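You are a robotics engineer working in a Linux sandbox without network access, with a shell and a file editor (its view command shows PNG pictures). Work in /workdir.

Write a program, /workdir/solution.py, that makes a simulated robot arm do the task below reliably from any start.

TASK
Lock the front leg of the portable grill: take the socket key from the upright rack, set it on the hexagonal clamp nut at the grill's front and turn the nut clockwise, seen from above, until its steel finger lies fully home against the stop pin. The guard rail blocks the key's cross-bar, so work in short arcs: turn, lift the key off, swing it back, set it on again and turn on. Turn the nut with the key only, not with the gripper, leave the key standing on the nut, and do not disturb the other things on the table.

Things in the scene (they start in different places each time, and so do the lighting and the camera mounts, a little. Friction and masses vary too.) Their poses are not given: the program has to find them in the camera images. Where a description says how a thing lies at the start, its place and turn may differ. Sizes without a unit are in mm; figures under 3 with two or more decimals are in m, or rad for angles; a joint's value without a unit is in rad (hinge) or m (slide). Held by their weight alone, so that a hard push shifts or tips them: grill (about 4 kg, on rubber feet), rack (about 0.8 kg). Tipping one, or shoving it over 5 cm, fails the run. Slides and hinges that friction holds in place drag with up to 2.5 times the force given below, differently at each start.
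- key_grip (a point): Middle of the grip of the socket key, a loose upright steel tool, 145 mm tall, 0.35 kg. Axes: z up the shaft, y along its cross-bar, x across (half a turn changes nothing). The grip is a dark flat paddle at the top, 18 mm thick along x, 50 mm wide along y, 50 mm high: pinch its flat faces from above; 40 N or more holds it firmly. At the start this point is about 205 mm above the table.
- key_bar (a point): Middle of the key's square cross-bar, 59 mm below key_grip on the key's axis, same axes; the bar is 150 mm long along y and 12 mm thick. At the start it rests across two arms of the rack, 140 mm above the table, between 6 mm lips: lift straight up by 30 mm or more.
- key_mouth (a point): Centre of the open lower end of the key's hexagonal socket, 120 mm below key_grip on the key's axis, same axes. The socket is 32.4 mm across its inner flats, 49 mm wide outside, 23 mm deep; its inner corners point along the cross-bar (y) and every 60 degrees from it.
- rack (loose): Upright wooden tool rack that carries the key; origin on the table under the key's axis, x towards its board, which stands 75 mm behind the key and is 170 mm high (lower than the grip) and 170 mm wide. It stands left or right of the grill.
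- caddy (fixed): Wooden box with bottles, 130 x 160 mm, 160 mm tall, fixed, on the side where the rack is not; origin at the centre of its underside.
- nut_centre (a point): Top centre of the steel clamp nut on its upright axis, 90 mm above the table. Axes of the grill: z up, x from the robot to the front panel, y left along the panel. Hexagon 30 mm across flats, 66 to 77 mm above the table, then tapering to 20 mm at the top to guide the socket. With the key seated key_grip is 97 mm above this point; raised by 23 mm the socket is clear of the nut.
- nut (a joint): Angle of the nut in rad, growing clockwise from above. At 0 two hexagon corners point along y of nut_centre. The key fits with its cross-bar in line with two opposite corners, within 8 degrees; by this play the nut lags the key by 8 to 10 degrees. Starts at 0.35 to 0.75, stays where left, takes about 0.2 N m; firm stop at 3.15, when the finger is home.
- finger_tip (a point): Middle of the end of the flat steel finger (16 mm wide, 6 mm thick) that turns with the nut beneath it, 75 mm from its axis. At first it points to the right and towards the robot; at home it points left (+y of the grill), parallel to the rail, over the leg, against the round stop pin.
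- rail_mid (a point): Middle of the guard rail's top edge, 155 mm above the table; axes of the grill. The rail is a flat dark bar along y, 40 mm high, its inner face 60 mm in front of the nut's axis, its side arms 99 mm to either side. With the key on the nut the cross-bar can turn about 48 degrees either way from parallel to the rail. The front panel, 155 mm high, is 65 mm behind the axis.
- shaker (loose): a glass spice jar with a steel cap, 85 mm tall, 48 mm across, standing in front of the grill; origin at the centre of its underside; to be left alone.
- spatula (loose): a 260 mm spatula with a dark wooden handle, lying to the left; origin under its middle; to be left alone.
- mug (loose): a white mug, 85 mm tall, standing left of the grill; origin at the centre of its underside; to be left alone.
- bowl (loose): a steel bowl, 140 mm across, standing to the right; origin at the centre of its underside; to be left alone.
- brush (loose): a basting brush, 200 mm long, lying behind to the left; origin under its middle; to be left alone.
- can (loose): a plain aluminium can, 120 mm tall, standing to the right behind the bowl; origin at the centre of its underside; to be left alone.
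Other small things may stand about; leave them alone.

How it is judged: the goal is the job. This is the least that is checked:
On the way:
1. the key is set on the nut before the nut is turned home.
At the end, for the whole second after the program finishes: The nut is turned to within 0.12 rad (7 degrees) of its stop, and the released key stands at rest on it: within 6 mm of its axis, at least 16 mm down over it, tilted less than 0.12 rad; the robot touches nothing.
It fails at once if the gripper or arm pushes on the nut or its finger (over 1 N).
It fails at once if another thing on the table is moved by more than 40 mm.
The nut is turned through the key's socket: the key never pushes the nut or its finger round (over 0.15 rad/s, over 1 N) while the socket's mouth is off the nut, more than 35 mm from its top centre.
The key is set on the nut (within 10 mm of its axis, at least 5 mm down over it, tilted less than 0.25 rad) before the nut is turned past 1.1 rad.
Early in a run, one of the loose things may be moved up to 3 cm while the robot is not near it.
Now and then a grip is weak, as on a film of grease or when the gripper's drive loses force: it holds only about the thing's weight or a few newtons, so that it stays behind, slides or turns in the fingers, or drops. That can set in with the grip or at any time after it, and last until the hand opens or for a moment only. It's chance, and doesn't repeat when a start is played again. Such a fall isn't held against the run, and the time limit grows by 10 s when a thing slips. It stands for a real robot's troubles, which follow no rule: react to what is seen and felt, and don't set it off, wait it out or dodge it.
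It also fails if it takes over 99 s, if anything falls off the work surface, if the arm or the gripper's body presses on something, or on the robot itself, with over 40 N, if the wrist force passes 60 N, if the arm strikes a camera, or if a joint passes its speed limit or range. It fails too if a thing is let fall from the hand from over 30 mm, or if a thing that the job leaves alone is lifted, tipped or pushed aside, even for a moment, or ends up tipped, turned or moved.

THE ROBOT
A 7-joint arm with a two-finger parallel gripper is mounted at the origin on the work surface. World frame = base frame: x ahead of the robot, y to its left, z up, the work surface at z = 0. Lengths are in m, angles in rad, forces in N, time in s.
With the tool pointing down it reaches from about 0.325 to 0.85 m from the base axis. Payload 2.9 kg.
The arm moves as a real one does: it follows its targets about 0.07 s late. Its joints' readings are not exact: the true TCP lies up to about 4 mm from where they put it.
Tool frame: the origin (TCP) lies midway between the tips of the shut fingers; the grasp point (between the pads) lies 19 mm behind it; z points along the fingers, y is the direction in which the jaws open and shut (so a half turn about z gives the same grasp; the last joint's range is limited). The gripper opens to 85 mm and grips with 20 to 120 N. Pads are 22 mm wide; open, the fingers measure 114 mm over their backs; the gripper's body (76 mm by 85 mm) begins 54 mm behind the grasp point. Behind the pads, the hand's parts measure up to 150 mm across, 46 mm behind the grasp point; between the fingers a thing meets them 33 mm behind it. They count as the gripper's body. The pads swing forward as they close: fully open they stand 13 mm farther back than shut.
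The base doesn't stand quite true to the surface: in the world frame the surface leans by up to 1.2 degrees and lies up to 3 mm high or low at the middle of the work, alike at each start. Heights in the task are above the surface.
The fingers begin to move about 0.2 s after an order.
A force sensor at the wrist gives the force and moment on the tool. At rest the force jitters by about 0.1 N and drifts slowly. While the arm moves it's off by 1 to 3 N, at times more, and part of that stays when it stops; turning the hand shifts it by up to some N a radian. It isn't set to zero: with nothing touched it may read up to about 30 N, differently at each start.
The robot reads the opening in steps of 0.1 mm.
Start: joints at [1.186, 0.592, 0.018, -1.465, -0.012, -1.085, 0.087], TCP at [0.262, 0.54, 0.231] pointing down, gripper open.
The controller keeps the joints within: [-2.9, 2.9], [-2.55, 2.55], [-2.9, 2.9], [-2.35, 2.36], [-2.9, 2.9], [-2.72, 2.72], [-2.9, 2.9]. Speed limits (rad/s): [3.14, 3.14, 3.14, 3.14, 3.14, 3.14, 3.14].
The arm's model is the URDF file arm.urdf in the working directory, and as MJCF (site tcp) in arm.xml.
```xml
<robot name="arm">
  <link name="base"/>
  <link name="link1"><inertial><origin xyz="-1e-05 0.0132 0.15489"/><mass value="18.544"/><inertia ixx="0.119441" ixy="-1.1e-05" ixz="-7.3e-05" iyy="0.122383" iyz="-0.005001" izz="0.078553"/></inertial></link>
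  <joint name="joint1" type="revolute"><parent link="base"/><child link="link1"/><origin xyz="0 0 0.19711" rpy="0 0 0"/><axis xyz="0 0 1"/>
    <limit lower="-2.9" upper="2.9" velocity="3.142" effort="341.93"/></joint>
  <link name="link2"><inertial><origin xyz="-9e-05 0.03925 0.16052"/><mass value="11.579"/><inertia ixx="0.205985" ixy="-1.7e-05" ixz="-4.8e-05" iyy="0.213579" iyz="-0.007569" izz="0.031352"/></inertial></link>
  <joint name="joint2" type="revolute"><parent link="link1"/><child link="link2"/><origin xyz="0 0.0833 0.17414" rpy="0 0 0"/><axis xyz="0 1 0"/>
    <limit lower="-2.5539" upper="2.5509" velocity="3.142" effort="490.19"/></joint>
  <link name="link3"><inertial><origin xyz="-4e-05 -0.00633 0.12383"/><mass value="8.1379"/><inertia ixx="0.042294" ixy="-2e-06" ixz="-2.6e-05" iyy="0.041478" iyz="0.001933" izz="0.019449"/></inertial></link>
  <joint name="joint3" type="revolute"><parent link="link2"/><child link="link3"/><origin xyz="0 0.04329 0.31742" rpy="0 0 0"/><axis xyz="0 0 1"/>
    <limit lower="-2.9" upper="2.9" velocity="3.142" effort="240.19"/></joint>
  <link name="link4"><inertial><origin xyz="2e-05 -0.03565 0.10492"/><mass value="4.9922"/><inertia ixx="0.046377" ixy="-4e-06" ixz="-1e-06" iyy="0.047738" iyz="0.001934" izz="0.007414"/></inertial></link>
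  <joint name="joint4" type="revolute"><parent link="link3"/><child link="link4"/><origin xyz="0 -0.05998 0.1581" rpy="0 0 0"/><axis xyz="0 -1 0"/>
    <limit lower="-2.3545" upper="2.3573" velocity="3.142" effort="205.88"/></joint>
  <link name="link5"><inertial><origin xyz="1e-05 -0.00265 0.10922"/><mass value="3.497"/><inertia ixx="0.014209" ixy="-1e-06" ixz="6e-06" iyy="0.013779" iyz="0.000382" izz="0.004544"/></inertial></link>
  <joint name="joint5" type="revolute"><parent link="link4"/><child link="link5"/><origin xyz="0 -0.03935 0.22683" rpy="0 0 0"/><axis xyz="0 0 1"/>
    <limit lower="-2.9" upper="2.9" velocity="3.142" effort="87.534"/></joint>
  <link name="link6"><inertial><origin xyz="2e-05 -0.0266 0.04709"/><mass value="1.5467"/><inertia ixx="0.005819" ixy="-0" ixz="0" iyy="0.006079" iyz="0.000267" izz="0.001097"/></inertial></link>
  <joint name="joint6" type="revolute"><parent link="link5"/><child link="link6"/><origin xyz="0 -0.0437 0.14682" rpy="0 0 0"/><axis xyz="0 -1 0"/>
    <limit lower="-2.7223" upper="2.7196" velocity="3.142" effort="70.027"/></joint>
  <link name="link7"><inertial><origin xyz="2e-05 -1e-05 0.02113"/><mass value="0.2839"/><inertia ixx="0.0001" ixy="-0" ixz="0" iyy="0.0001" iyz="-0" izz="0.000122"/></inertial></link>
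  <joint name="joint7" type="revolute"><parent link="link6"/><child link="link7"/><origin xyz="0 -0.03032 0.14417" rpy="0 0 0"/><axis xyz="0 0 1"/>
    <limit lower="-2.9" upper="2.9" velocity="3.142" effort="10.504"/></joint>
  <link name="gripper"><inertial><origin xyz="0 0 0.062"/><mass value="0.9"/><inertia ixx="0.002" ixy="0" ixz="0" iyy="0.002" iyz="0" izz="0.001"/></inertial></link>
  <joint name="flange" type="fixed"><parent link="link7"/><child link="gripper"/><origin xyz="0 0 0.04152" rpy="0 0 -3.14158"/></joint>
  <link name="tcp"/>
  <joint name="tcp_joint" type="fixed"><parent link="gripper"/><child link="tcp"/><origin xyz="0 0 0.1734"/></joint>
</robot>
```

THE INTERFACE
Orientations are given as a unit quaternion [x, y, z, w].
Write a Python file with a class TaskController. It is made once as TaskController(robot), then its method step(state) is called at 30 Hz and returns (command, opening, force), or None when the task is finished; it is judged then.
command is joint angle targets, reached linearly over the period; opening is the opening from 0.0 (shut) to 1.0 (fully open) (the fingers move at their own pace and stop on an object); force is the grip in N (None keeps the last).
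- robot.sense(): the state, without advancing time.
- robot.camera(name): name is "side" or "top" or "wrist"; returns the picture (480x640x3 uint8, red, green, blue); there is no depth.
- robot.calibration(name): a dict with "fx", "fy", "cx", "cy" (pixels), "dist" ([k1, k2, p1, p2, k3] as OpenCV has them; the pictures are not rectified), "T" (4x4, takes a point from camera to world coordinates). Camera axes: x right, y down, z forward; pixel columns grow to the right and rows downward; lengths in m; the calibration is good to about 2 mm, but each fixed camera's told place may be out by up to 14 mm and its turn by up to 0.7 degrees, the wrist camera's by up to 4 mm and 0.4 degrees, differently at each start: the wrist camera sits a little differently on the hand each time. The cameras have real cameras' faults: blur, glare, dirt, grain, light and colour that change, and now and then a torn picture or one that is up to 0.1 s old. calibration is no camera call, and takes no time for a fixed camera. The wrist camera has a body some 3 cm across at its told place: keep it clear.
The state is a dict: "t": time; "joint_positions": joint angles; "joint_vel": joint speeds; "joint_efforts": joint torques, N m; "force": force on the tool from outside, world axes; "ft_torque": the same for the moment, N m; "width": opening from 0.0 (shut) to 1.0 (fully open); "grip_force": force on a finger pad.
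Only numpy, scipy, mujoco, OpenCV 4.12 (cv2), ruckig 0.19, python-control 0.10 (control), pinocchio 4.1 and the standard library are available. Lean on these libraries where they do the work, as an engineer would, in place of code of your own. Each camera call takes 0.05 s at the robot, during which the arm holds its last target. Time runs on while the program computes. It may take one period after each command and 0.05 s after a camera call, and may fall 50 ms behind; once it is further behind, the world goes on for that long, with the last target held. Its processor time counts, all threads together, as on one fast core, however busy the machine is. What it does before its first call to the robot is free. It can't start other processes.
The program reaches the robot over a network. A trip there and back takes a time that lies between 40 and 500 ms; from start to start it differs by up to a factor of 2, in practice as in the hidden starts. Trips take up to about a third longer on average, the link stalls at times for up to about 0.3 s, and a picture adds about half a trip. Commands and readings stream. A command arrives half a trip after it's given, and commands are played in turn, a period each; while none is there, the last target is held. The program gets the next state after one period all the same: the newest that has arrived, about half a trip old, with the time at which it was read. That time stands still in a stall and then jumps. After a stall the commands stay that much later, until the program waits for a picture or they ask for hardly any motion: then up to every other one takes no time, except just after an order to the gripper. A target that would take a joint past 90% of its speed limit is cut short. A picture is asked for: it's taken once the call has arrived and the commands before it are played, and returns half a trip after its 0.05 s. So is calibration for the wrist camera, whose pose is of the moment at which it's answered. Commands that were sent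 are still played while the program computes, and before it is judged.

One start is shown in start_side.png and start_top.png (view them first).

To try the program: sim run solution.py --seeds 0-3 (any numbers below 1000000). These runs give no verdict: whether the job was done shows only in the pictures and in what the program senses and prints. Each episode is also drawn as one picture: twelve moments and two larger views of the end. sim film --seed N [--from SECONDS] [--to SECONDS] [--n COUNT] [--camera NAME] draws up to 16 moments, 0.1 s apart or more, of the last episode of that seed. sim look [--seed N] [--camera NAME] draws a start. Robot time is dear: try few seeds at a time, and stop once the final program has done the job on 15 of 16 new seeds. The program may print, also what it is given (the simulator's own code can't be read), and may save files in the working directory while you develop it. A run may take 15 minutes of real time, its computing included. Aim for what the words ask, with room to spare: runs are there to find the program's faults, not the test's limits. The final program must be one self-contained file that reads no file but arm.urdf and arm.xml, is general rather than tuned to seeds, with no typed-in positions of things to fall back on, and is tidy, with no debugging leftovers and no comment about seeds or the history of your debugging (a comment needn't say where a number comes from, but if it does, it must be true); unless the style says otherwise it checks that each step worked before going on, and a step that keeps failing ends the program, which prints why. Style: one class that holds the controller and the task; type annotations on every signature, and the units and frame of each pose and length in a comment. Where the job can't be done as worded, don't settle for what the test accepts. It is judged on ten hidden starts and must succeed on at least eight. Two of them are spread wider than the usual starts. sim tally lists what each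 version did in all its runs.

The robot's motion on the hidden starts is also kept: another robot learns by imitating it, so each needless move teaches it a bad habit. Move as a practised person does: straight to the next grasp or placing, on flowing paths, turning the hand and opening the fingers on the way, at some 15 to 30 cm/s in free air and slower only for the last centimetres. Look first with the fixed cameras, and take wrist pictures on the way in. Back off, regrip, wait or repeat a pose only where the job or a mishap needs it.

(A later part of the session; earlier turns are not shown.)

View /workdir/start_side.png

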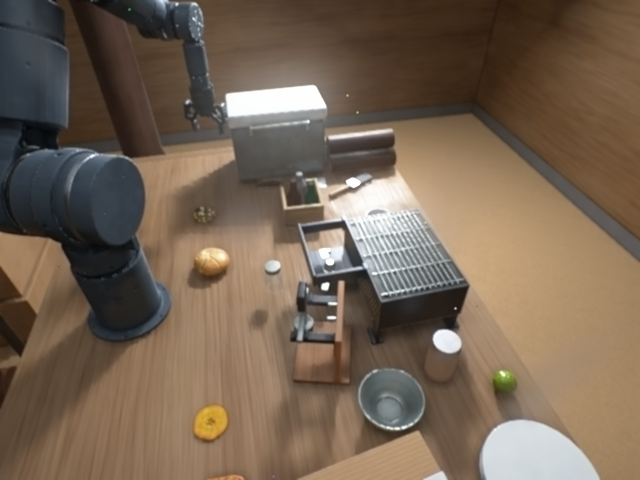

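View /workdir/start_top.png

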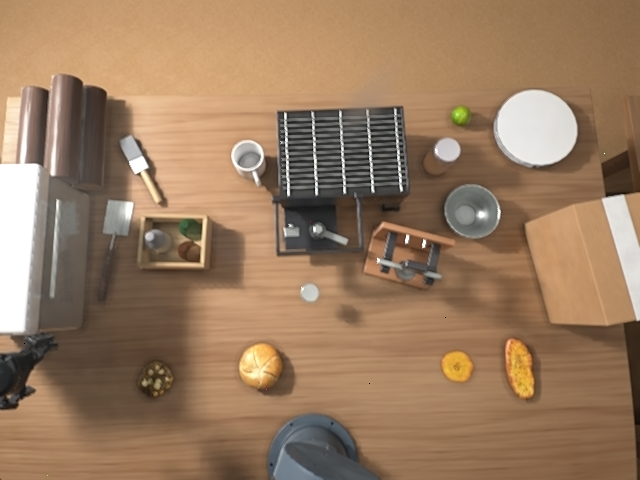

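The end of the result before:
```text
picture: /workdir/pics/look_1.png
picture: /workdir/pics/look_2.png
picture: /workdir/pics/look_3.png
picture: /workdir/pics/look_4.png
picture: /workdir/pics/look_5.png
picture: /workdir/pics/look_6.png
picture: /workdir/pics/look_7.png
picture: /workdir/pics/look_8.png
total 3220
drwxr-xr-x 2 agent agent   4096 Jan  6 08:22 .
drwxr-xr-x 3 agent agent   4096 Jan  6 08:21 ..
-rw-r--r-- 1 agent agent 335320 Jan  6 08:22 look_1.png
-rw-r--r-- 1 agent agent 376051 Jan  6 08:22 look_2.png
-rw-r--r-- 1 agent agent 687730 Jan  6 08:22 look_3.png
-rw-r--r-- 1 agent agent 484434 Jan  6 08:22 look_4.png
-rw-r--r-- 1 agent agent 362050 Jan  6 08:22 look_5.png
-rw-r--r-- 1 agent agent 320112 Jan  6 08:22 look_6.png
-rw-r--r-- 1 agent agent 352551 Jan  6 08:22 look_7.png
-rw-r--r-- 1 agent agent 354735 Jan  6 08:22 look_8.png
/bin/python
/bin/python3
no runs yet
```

```bash
cd /workdir; mkdir -p dev; python -c "
import cv2,numpy as np
I=[cv2.imread(f'pics/look_{i}.png') for i in range(1,9)]
print([i.shape for i in I])
cv2.imwrite('dev/m.png',np.vstack([np.hstack(I[0:3]),np.hstack(I[3:6])]))
cv2.imwrite('dev/m2.png',np.hstack(I[6:8]))
"
```

View /workdir/dev/m.png

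View /workdir/dev/m2.png

```text
[(480, 640, 3), (480, 640, 3), (480, 640, 3), (480, 640, 3), (480, 640, 3), (480, 640, 3), (480, 640, 3), (480, 640, 3)]
```

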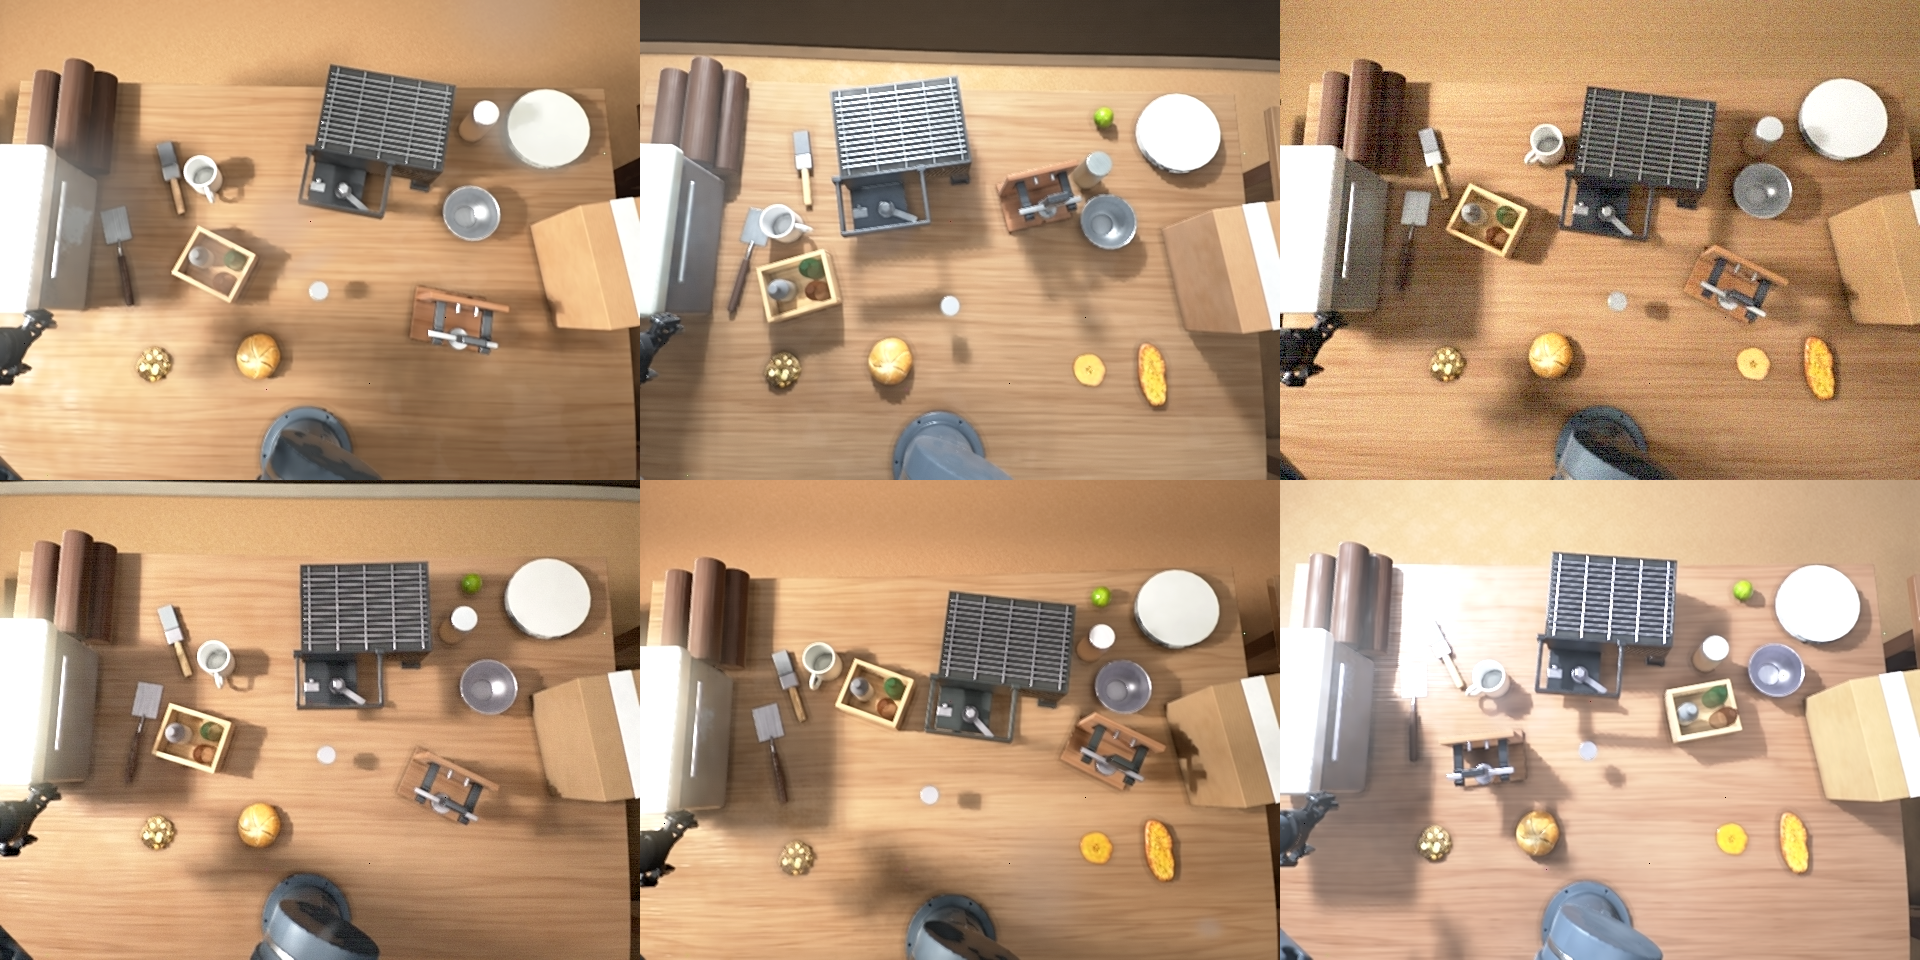

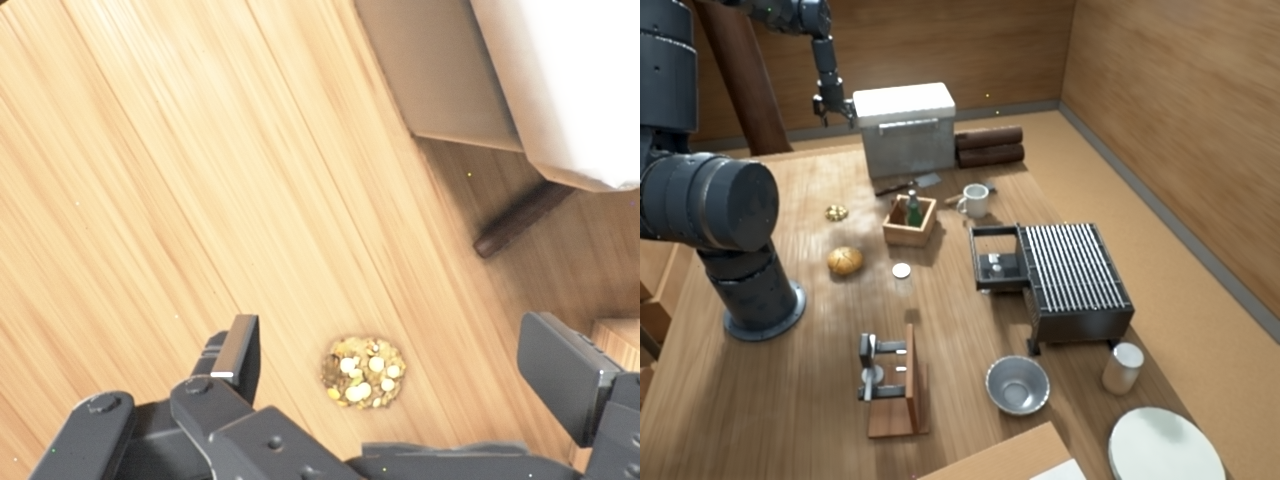

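```bash
cd /workdir; cat > dev/probe0.py <<'E'
import numpy as np, pickle, os, time
class TaskController:
    def __init__(s, robot):
        s.r=robot; s.n=0
    def step(s, st):
        s.n+=1
        if s.n==1:
            d={'st':st}
            for c in ('top','side','wrist'):
                d[c]=(s.r.camera(c), s.r.calibration(c))
                print(c, s.r.sense()['t'], d[c][1])
            print(st)
            k=len([f for f in os.listdir('/workdir/dev') if f.startswith('p0_')])
            pickle.dump(d,open(f'/workdir/dev/p0_{time.time():.3f}.pkl','wb'))
        return None
E
sim run dev/probe0.py --seeds 0-1; ls dev pics
```

```text
seed 0: ran (2.67 s)
  peaks (forces smoothed over 0.04 s; joint_speed as a share of its limit): {'wrist_N': 0.7, 'joint_speed': 0.0}
  printed:
    top 0.2583 {'fx': 485.0, 'fy': 485.0, 'cx': 310.5, 'cy': 219.0, 'dist': array([ 0.16, -0.22,  0.  ,  0.  ,  0.  ]), 'T': array([[ 0.00516195, -0.98209922,  0.18829357,  0.33223791],
           [-0.99989132, -0.00766948, -0.01259098,  0.01389384],
           [ 0.01380971, -0.18820811, -0.98203208,  1.27494437],
           [ 0.        ,  0.        ,  0.        ,  1.        ]])}
    side 0.6417 {'fx': 422.91999999999996, 'fy': 422.91999999999996, 'cx': 319.5, 'cy': 239.5, 'dist': array([-0.05,  0.06,  0.  ,  0.  ,  0.  ]), 'T': array([[ 0.97160845, -0.16794743,  0.16664538,  0.3513084 ],
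           [-0.23639243, -0.65999606,  0.71310856, -0.82632849],
           [-0.00977946, -0.73225601, -0.68095925,  0.92097463],
           [ 0.        ,  0.        ,  0.        ,  1.        ]])}
    wrist 1.2417 {'fx': 432.4, 'fy': 432.2, 'cx': 320.5, 'cy': 239.9, 'dist': array([-0.028 ,  0.0185,  0.    ,  0.    ,  0.    ]), 'T': array([[ 0.89959675, -0.41886371, -0.12360777,  0.27038663],
           [-0.43672007, -0.86353889, -0.25214316,  0.60756515],
           [-0.0011265 ,  0.28080916, -0.95976296,  0.36470203],
           [ 0.        ,  0.        ,  0.        ,  1.        ]])}
    {'t': 0.0, 'joint_positions': array([ 1.18548334,  0.60212602,  0.01996596, -1.47151434, -0.01048603,
           -1.084928  ,  0.08720939]), 'joint_vel': array([-0.00983826, -0.00296448, -0.00828398,  0.00280701, -0.00249222,
            0.0008542 ,  0.00045977]), 'joint_efforts': array([ 4.88042151e-01, -8.18007408e+01, -6.72782240e+00,  2.25651399e+01,
           -1.73157555e+00, -1.07479100e-02,  8.05116029e-03]), 'force': array([  3.55407247,   6.7548724 , -11.30955929]), 'ft_torque': array([ 0.15731182, -0.20934669, -0.07911072]), 'grip_force': 0.0, 'width': 1.0001170960187353}
seed 1: ran (2.73 s)
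  peaks (forces smoothed over 0.04 s; joint_speed as a share of its limit): {'wrist_N': 0.7, 'joint_speed': 0.0}
  printed:
    top 0.2667 {'fx': 485.0, 'fy': 485.0, 'cx': 310.5, 'cy': 219.0, 'dist': array([ 0.16, -0.22,  0.  ,  0.  ,  0.  ]), 'T': array([[ 0.01429145, -0.98077984,  0.19459356,  0.32181874],
           [-0.99926718, -0.02092048, -0.03205351,  0.03725251],
           [ 0.03550842, -0.19399287, -0.9803601 ,  1.25010922],
           [ 0.        ,  0.        ,  0.        ,  1.        ]])}
    side 0.6667 {'fx': 422.91999999999996, 'fy': 422.91999999999996, 'cx': 319.5, 'cy': 239.5, 'dist': array([-0.05,  0.06,  0.  ,  0.  ,  0.  ]), 'T': array([[ 0.98025551, -0.13452742,  0.14491898,  0.36802455],
           [-0.19773125, -0.66237098,  0.72261127, -0.8297684 ],
           [-0.0012209 , -0.73699869, -0.67589307,  0.91788358],
           [ 0.        ,  0.        ,  0.        ,  1.        ]])}
    wrist 1.325 {'fx': 432.4, 'fy': 432.2, 'cx': 320.5, 'cy': 239.9, 'dist': array([-0.028 ,  0.0185,  0.    ,  0.    ,  0.    ]), 'T': array([[ 0.89957204, -0.41891885, -0.12360071,  0.27042436],
           [-0.43677102, -0.86351316, -0.25214301,  0.60754581],
           [-0.00110338,  0.28080601, -0.95976391,  0.36470548],
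           [ 0.        ,  0.        ,  0.        ,  1.        ]])}
    {'t': 0.0, 'joint_positions': array([ 1.1854894 ,  0.60213157,  0.01995751, -1.47152037, -0.01048432,
           -1.08491197,  0.08719741]), 'joint_vel': array([-0.00974577, -0.00272961, -0.00707739,  0.00335413, -0.00241283,
            0.00037416,  0.00064095]), 'joint_efforts': array([ 4.89205682e-01, -8.17920831e+01, -6.72366029e+00,  2.25754460e+01,
           -1.72386331e+00, -7.42271612e-03,  7.91560275e-03]), 'force': array([ 0.98490029, -6.49384306, -2.91778588]), 'ft_torque': array([-0.06404213,  0.01271186, -0.08072213]), 'grip_force': 0.0, 'width': 1.0001170960187353}
2 run
dev:
m.png
m2.png
p0_1799223783.180.pkl
p0_1799223783.338.pkl
probe0.py

pics:
look_1.png
look_2.png
look_3.png
look_4.png
look_5.png
look_6.png
look_7.png
look_8.png
```

```bash
cd /workdir; cat > dev/common.py <<'E'
import numpy as np, cv2, mujoco, pickle, glob
np.set_printoptions(precision=4,suppress=True,linewidth=160)
m=mujoco.MjModel.from_xml_path('/workdir/arm.xml'); dd=mujoco.MjData(m)
def fk(q):
    dd.qpos[:]=q; mujoco.mj_kinematics(m,dd); T=np.eye(4); T[:3,:3]=dd.site_xmat[0].reshape(3,3); T[:3,3]=dd.site_xpos[0]; return T
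def K(c): return np.array([[c['fx'],0,c['cx']],[0,c['fy'],c['cy']],[0,0,1]])
def proj(c,P):
    Ti=np.linalg.inv(c['T']); P=np.asarray(P,float).reshape(-1,3)@Ti[:3,:3].T+Ti[:3,3]
    return cv2.projectPoints(P,np.zeros(3),np.zeros(3),K(c),c['dist'])[0].reshape(-1,2)
def back(c,uv,z):
    n=cv2.undistortPoints(np.array(uv,float).reshape(-1,1,2),K(c),c['dist']).reshape(-1,2)
    d=np.c_[n,np.ones(len(n))]@c['T'][:3,:3].T
    return c['T'][:3,3]+d*((z-c['T'][2,3])/d[:,2])[:,None]
def ortho(img,c,z,x0,x1,y0,y1,res):
    xs=np.arange(x1,x0,-res); ys=np.arange(y1,y0,-res)
    X,Y=np.meshgrid(xs,ys,indexing='ij'); uv=proj(c,np.c_[X.ravel(),Y.ravel(),np.full(X.size,z)]).reshape(*X.shape,2).astype(np.float32)
    return cv2.remap(img,uv[...,0],uv[...,1],cv2.INTER_CUBIC)
def save(n,i): cv2.imwrite('/workdir/dev/'+n,i[...,::-1] if i.ndim==3 else i)
E
cd dev; python -c "
from common import *
o=[]
for f in sorted(glob.glob('p0_*')):
    d=pickle.load(open(f,'rb'))
    T=fk(d['st']['joint_positions']); print(T); print(np.linalg.inv(T)@d['wrist'][1]['T'])
    o.append(ortho(*d['top'],0.155,0.25,0.9,-0.45,0.25,0.0007))
save('m.png',np.hstack(o))
"
```

View /workdir/dev/m.png

```text
[[ 0.4358  0.9    -0.008   0.259 ]
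 [ 0.8999 -0.4359 -0.015   0.5358]
 [-0.017  -0.0006 -0.9999  0.2228]
 [ 0.      0.      0.      1.    ]]
[[-0.0009 -0.9644 -0.2645  0.0672]
 [ 1.     -0.0008 -0.0007 -0.0212]
 [ 0.0005 -0.2645  0.9644 -0.1431]
 [ 0.      0.      0.      1.    ]]
[[ 0.4358  0.9    -0.008   0.259 ]
 [ 0.8999 -0.4359 -0.015   0.5358]
 [-0.017  -0.0006 -0.9999  0.2228]
 [ 0.      0.      0.      1.    ]]
[[-0.001  -0.9644 -0.2645  0.0672]
 [ 1.     -0.0008 -0.0007 -0.0211]
 [ 0.0005 -0.2645  0.9644 -0.1431]
 [ 0.      0.      0.      1.    ]]
```

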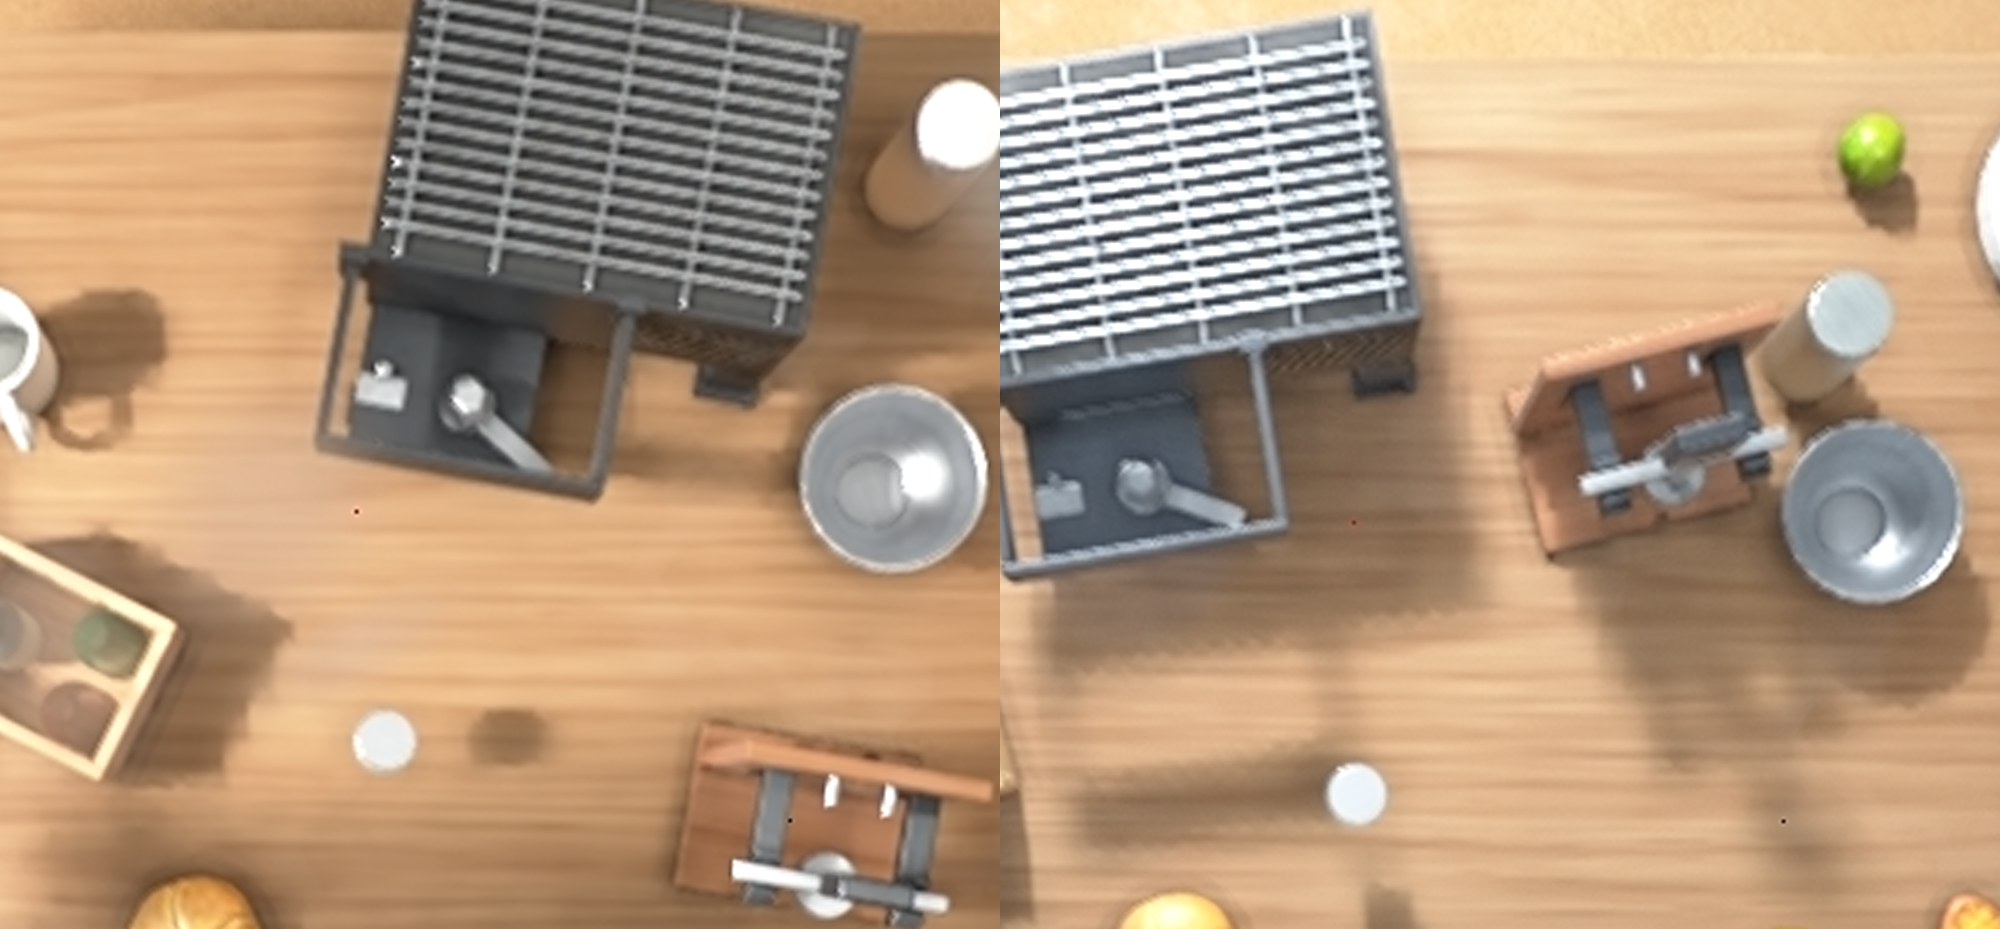

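```bash
cd /workdir; cat > dev/probe1.py <<'E'
import numpy as np, pickle, os, time, mujoco
from scipy.spatial.transform import Rotation as Rot
m=mujoco.MjModel.from_xml_path('arm.xml'); dd=mujoco.MjData(m)
def fk(q):
    dd.qpos[:]=q; mujoco.mj_kinematics(m,dd); T=np.eye(4); T[:3,:3]=dd.site_xmat[0].reshape(3,3); T[:3,3]=dd.site_xpos[0]; return T
def down(y): return np.array([[np.cos(y),np.sin(y),0],[np.sin(y),-np.cos(y),0],[0,0,-1]])
def ik(q,p):
    q=q.copy()
    for i in range(4):
        T=fk(q); mujoco.mj_comPos(m,dd); J=np.zeros((6,7)); mujoco.mj_jacSite(m,dd,J[:3],J[3:],0)
        e=np.r_[p[:3]-T[:3,3],Rot.from_matrix(down(p[3])@T[:3,:3].T).as_rotvec()]
        J[:,2]=0; q+=J.T@np.linalg.solve(J@J.T+1e-6*np.eye(6),e)
    return q
class TaskController:
    def __init__(s, robot):
        s.r=robot; s.g=s.run(); s.log=[]; s.pics=[]; s.op=1.
    def step(s, st):
        s.st=st
        try: q=next(s.g)
        except StopIteration:
            pickle.dump((s.log,s.pics),open(f'/workdir/dev/p1_{s.seed}.pkl','wb')); return None
        s.log.append((st,q)); return q,s.op,60.
    def go(s,p,T):
        p=np.array(p,float); p0=s.p.copy(); n=int(T*30)
        for i in range(1,n+1):
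            u=i/n; u=u**3*(10-15*u+6*u*u); s.p=p0+(p-p0)*u; s.q=ik(s.q,s.p); yield s.q
    def pic(s):
        for i in range(8): yield s.q
        im=s.r.camera('wrist'); c=s.r.calibration('wrist'); st=s.r.sense(); s.pics.append((im,c,st,s.q.copy()))
        print(np.round(st['joint_positions']-s.q,4), np.round(fk(st['joint_positions'])[:3,3]-s.p[:3],4), np.round(st['force'],1))
    def run(s):
        c=s.r.calibration('top'); s.seed=0 if c['T'][2,3]>1.26 else 1
        s.q=s.st['joint_positions'].copy(); T=fk(s.q); s.p=np.r_[T[:3,3],np.arctan2(T[1,0],T[0,0])]
        n,k=[((0.638,-0.082,-0.175),(0.28,-0.339,-0.175)),((0.575,0.155,0.166),(0.578,-0.23,0.24))][s.seed]
        h=np.pi/2
        yield from s.pic()
        yield from s.go([0.4,0.3,0.33,h],1.5)
        for z,a in((0.30,h),(0.23,h+.5),(0.23,0),(0.23,-h+.5),(0.30,-h+.5)):
            yield from s.go([n[0],n[1],z,n[2]+a],1.8); yield from s.pic()
        yield from s.go([0.45,-0.25,0.33,-h],1.3)
        for z,a in((0.33,-h),(0.26,-h),(0.26,0),(0.28,-h-.8)):
            yield from s.go([k[0],k[1],z,k[2]+a],1.3); yield from s.pic()
        for o in (0.55,0.21,0):
            s.op=o
            for i in range(15): yield s.q
            yield from s.pic()
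E
sim run dev/probe1.py --seeds 0-1; cd dev; python -c "
from common import *
for s in (0,1):
    log,pics=pickle.load(open(f'p1_{s}.pkl','rb'))
    I=[p[0] for p in pics[1:]]
    save(f'w{s}.png',np.vstack([np.hstack(I[i:i+3]) for i in (0,3,6,9)]))
"
```

View /workdir/dev/w0.png

View /workdir/dev/w1.png

```text
seed 0: ran (31.85 s)
  peaks (forces smoothed over 0.04 s; joint_speed as a share of its limit): {'wrist_N': 5.76, 'joint_speed': 0.9}
  printed:
    [ 0.0001  0.0032 -0.      0.0002 -0.      0.     -0.    ] [-0.0001 -0.0003 -0.0018] [  3.4   6.8 -11. ]
    [-0.0008  0.0001  0.      0.0006  0.0003  0.     -0.0001] [ 0.0002 -0.0004  0.0001] [  1.9   7.  -11.2]
    [-0.0004  0.      0.0001  0.0001  0.0001 -0.0001 -0.0001] [-0.     -0.0002 -0.    ] [ -0.7   6.1 -10.7]
    [-0.0004  0.      0.0001  0.     -0.0013 -0.     -0.0001] [-0.     -0.0007  0.0001] [  8.    1.6 -10.5]
    [ 0.0009  0.      0.0001  0.      0.0003 -0.      0.0001] [ 0.0001  0.0007 -0.    ] [  6.   -3.3 -10.7]
    [ 0.0005  0.0001 -0.     -0.0001  0.0004 -0.0001 -0.0001] [-0.      0.0005 -0.0001] [  5.5  -3.5 -10.8]
    [-0.0008 -0.0017  0.0001 -0.0003 -0.0001 -0.     -0.    ] [-0.0003 -0.0002  0.0007] [  2.8  -4.1 -10.7]
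    [0.0004 0.0002 0.0008 0.0001 0.0019 0.0001 0.0003] [ 0.0009  0.0007 -0.0002] [  2.8  -4.4 -10.9]
    [0.0004 0.0002 0.0008 0.0001 0.0001 0.0001 0.0002] [ 0.0006  0.0002 -0.0001] [  8.    1.6 -10.6]
    [ 0.0006  0.0003 -0.0007 -0.0009 -0.0006  0.0011 -0.0002] [-0.0003 -0.     -0.0003] [ -1.2  -3.1 -10.9]
    [ 0.0006  0.     -0.0007  0.     -0.0006  0.     -0.    ] [-0.0002 -0.0001  0.0001] [ -1.5  -3.2 -10.8]
    [ 0.0006  0.     -0.0007 -0.     -0.0006  0.      0.    ] [-0.0002 -0.0001  0.0001] [ -1.2  -3.  -10.8]
    [ 0.0006  0.     -0.0007 -0.     -0.0006 -0.      0.    ] [-0.0002 -0.0001  0.0001] [ -1.3  -3.1 -10.5]
seed 1: ran (31.72 s)
  peaks (forces smoothed over 0.04 s; joint_speed as a share of its limit): {'wrist_N': 4.31, 'joint_speed': 0.9}
  printed:
    [ 0.0001  0.0033  0.      0.0001 -0.      0.     -0.    ] [-0.0002 -0.0004 -0.0019] [ 0.8 -6.3 -2.8]
    [ 0.0002 -0.0003 -0.0003 -0.0001  0.0002  0.0001 -0.0001] [-0.     -0.      0.0002] [ 2.3 -4.3 -2.1]
    [-0.0009  0.      0.0009  0.      0.0002 -0.0001 -0.0001] [ 0.0001  0.0001 -0.0001] [ 2.7 -3.  -2. ]
    [-0.001   0.     -0.0005  0.     -0.0012 -0.0001 -0.    ] [ 0.0003 -0.0012  0.0001] [-2.8 -6.9 -2.5]
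    [-0.0011  0.     -0.0005  0.      0.0004 -0.0001  0.0001] [ 0.0001 -0.0008  0.    ] [-5.1 -3.9 -1.8]
    [ 0.0004  0.0001 -0.0006 -0.0001  0.0003 -0.0001  0.0002] [-0.0001 -0.0001 -0.0001] [-5.2 -4.1 -2.5]
    [-0.0002  0.0026 -0.0001  0.0003  0.0008 -0.     -0.    ] [ 0.0001  0.0001 -0.0016] [-4.8 -3.  -2.7]
    [ 0.0002 -0.      0.      0.0001  0.0004  0.      0.0002] [0.0002 0.0003 0.    ] [-4.9 -2.  -2.2]
    [ 0.0002 -0.      0.      0.0001 -0.0011  0.      0.0001] [ 0.     -0.0002  0.0001] [-1.8 -7.  -2.3]
    [ 0.0001  0.0003 -0.     -0.0005 -0.0016  0.0007 -0.0002] [-0.0001 -0.0004 -0.0003] [-2.8  0.  -2.4]
    [ 0.0001  0.      0.     -0.      0.0001 -0.     -0.    ] [ 0.      0.0001 -0.    ] [-2.9  0.  -2.5]
    [ 0.0001  0.      0.      0.      0.0002  0.     -0.    ] [ 0.      0.0001 -0.    ] [-3.1 -0.2 -2.6]
    [ 0.0001  0.      0.      0.      0.0002 -0.     -0.    ] [ 0.      0.0001 -0.    ] [-3.  -0.3 -2.5]
seed 0 drawn, picture: /workdir/pics/film_4_0.png
seed 1 drawn, picture: /workdir/pics/film_4_1.png
2 run
```

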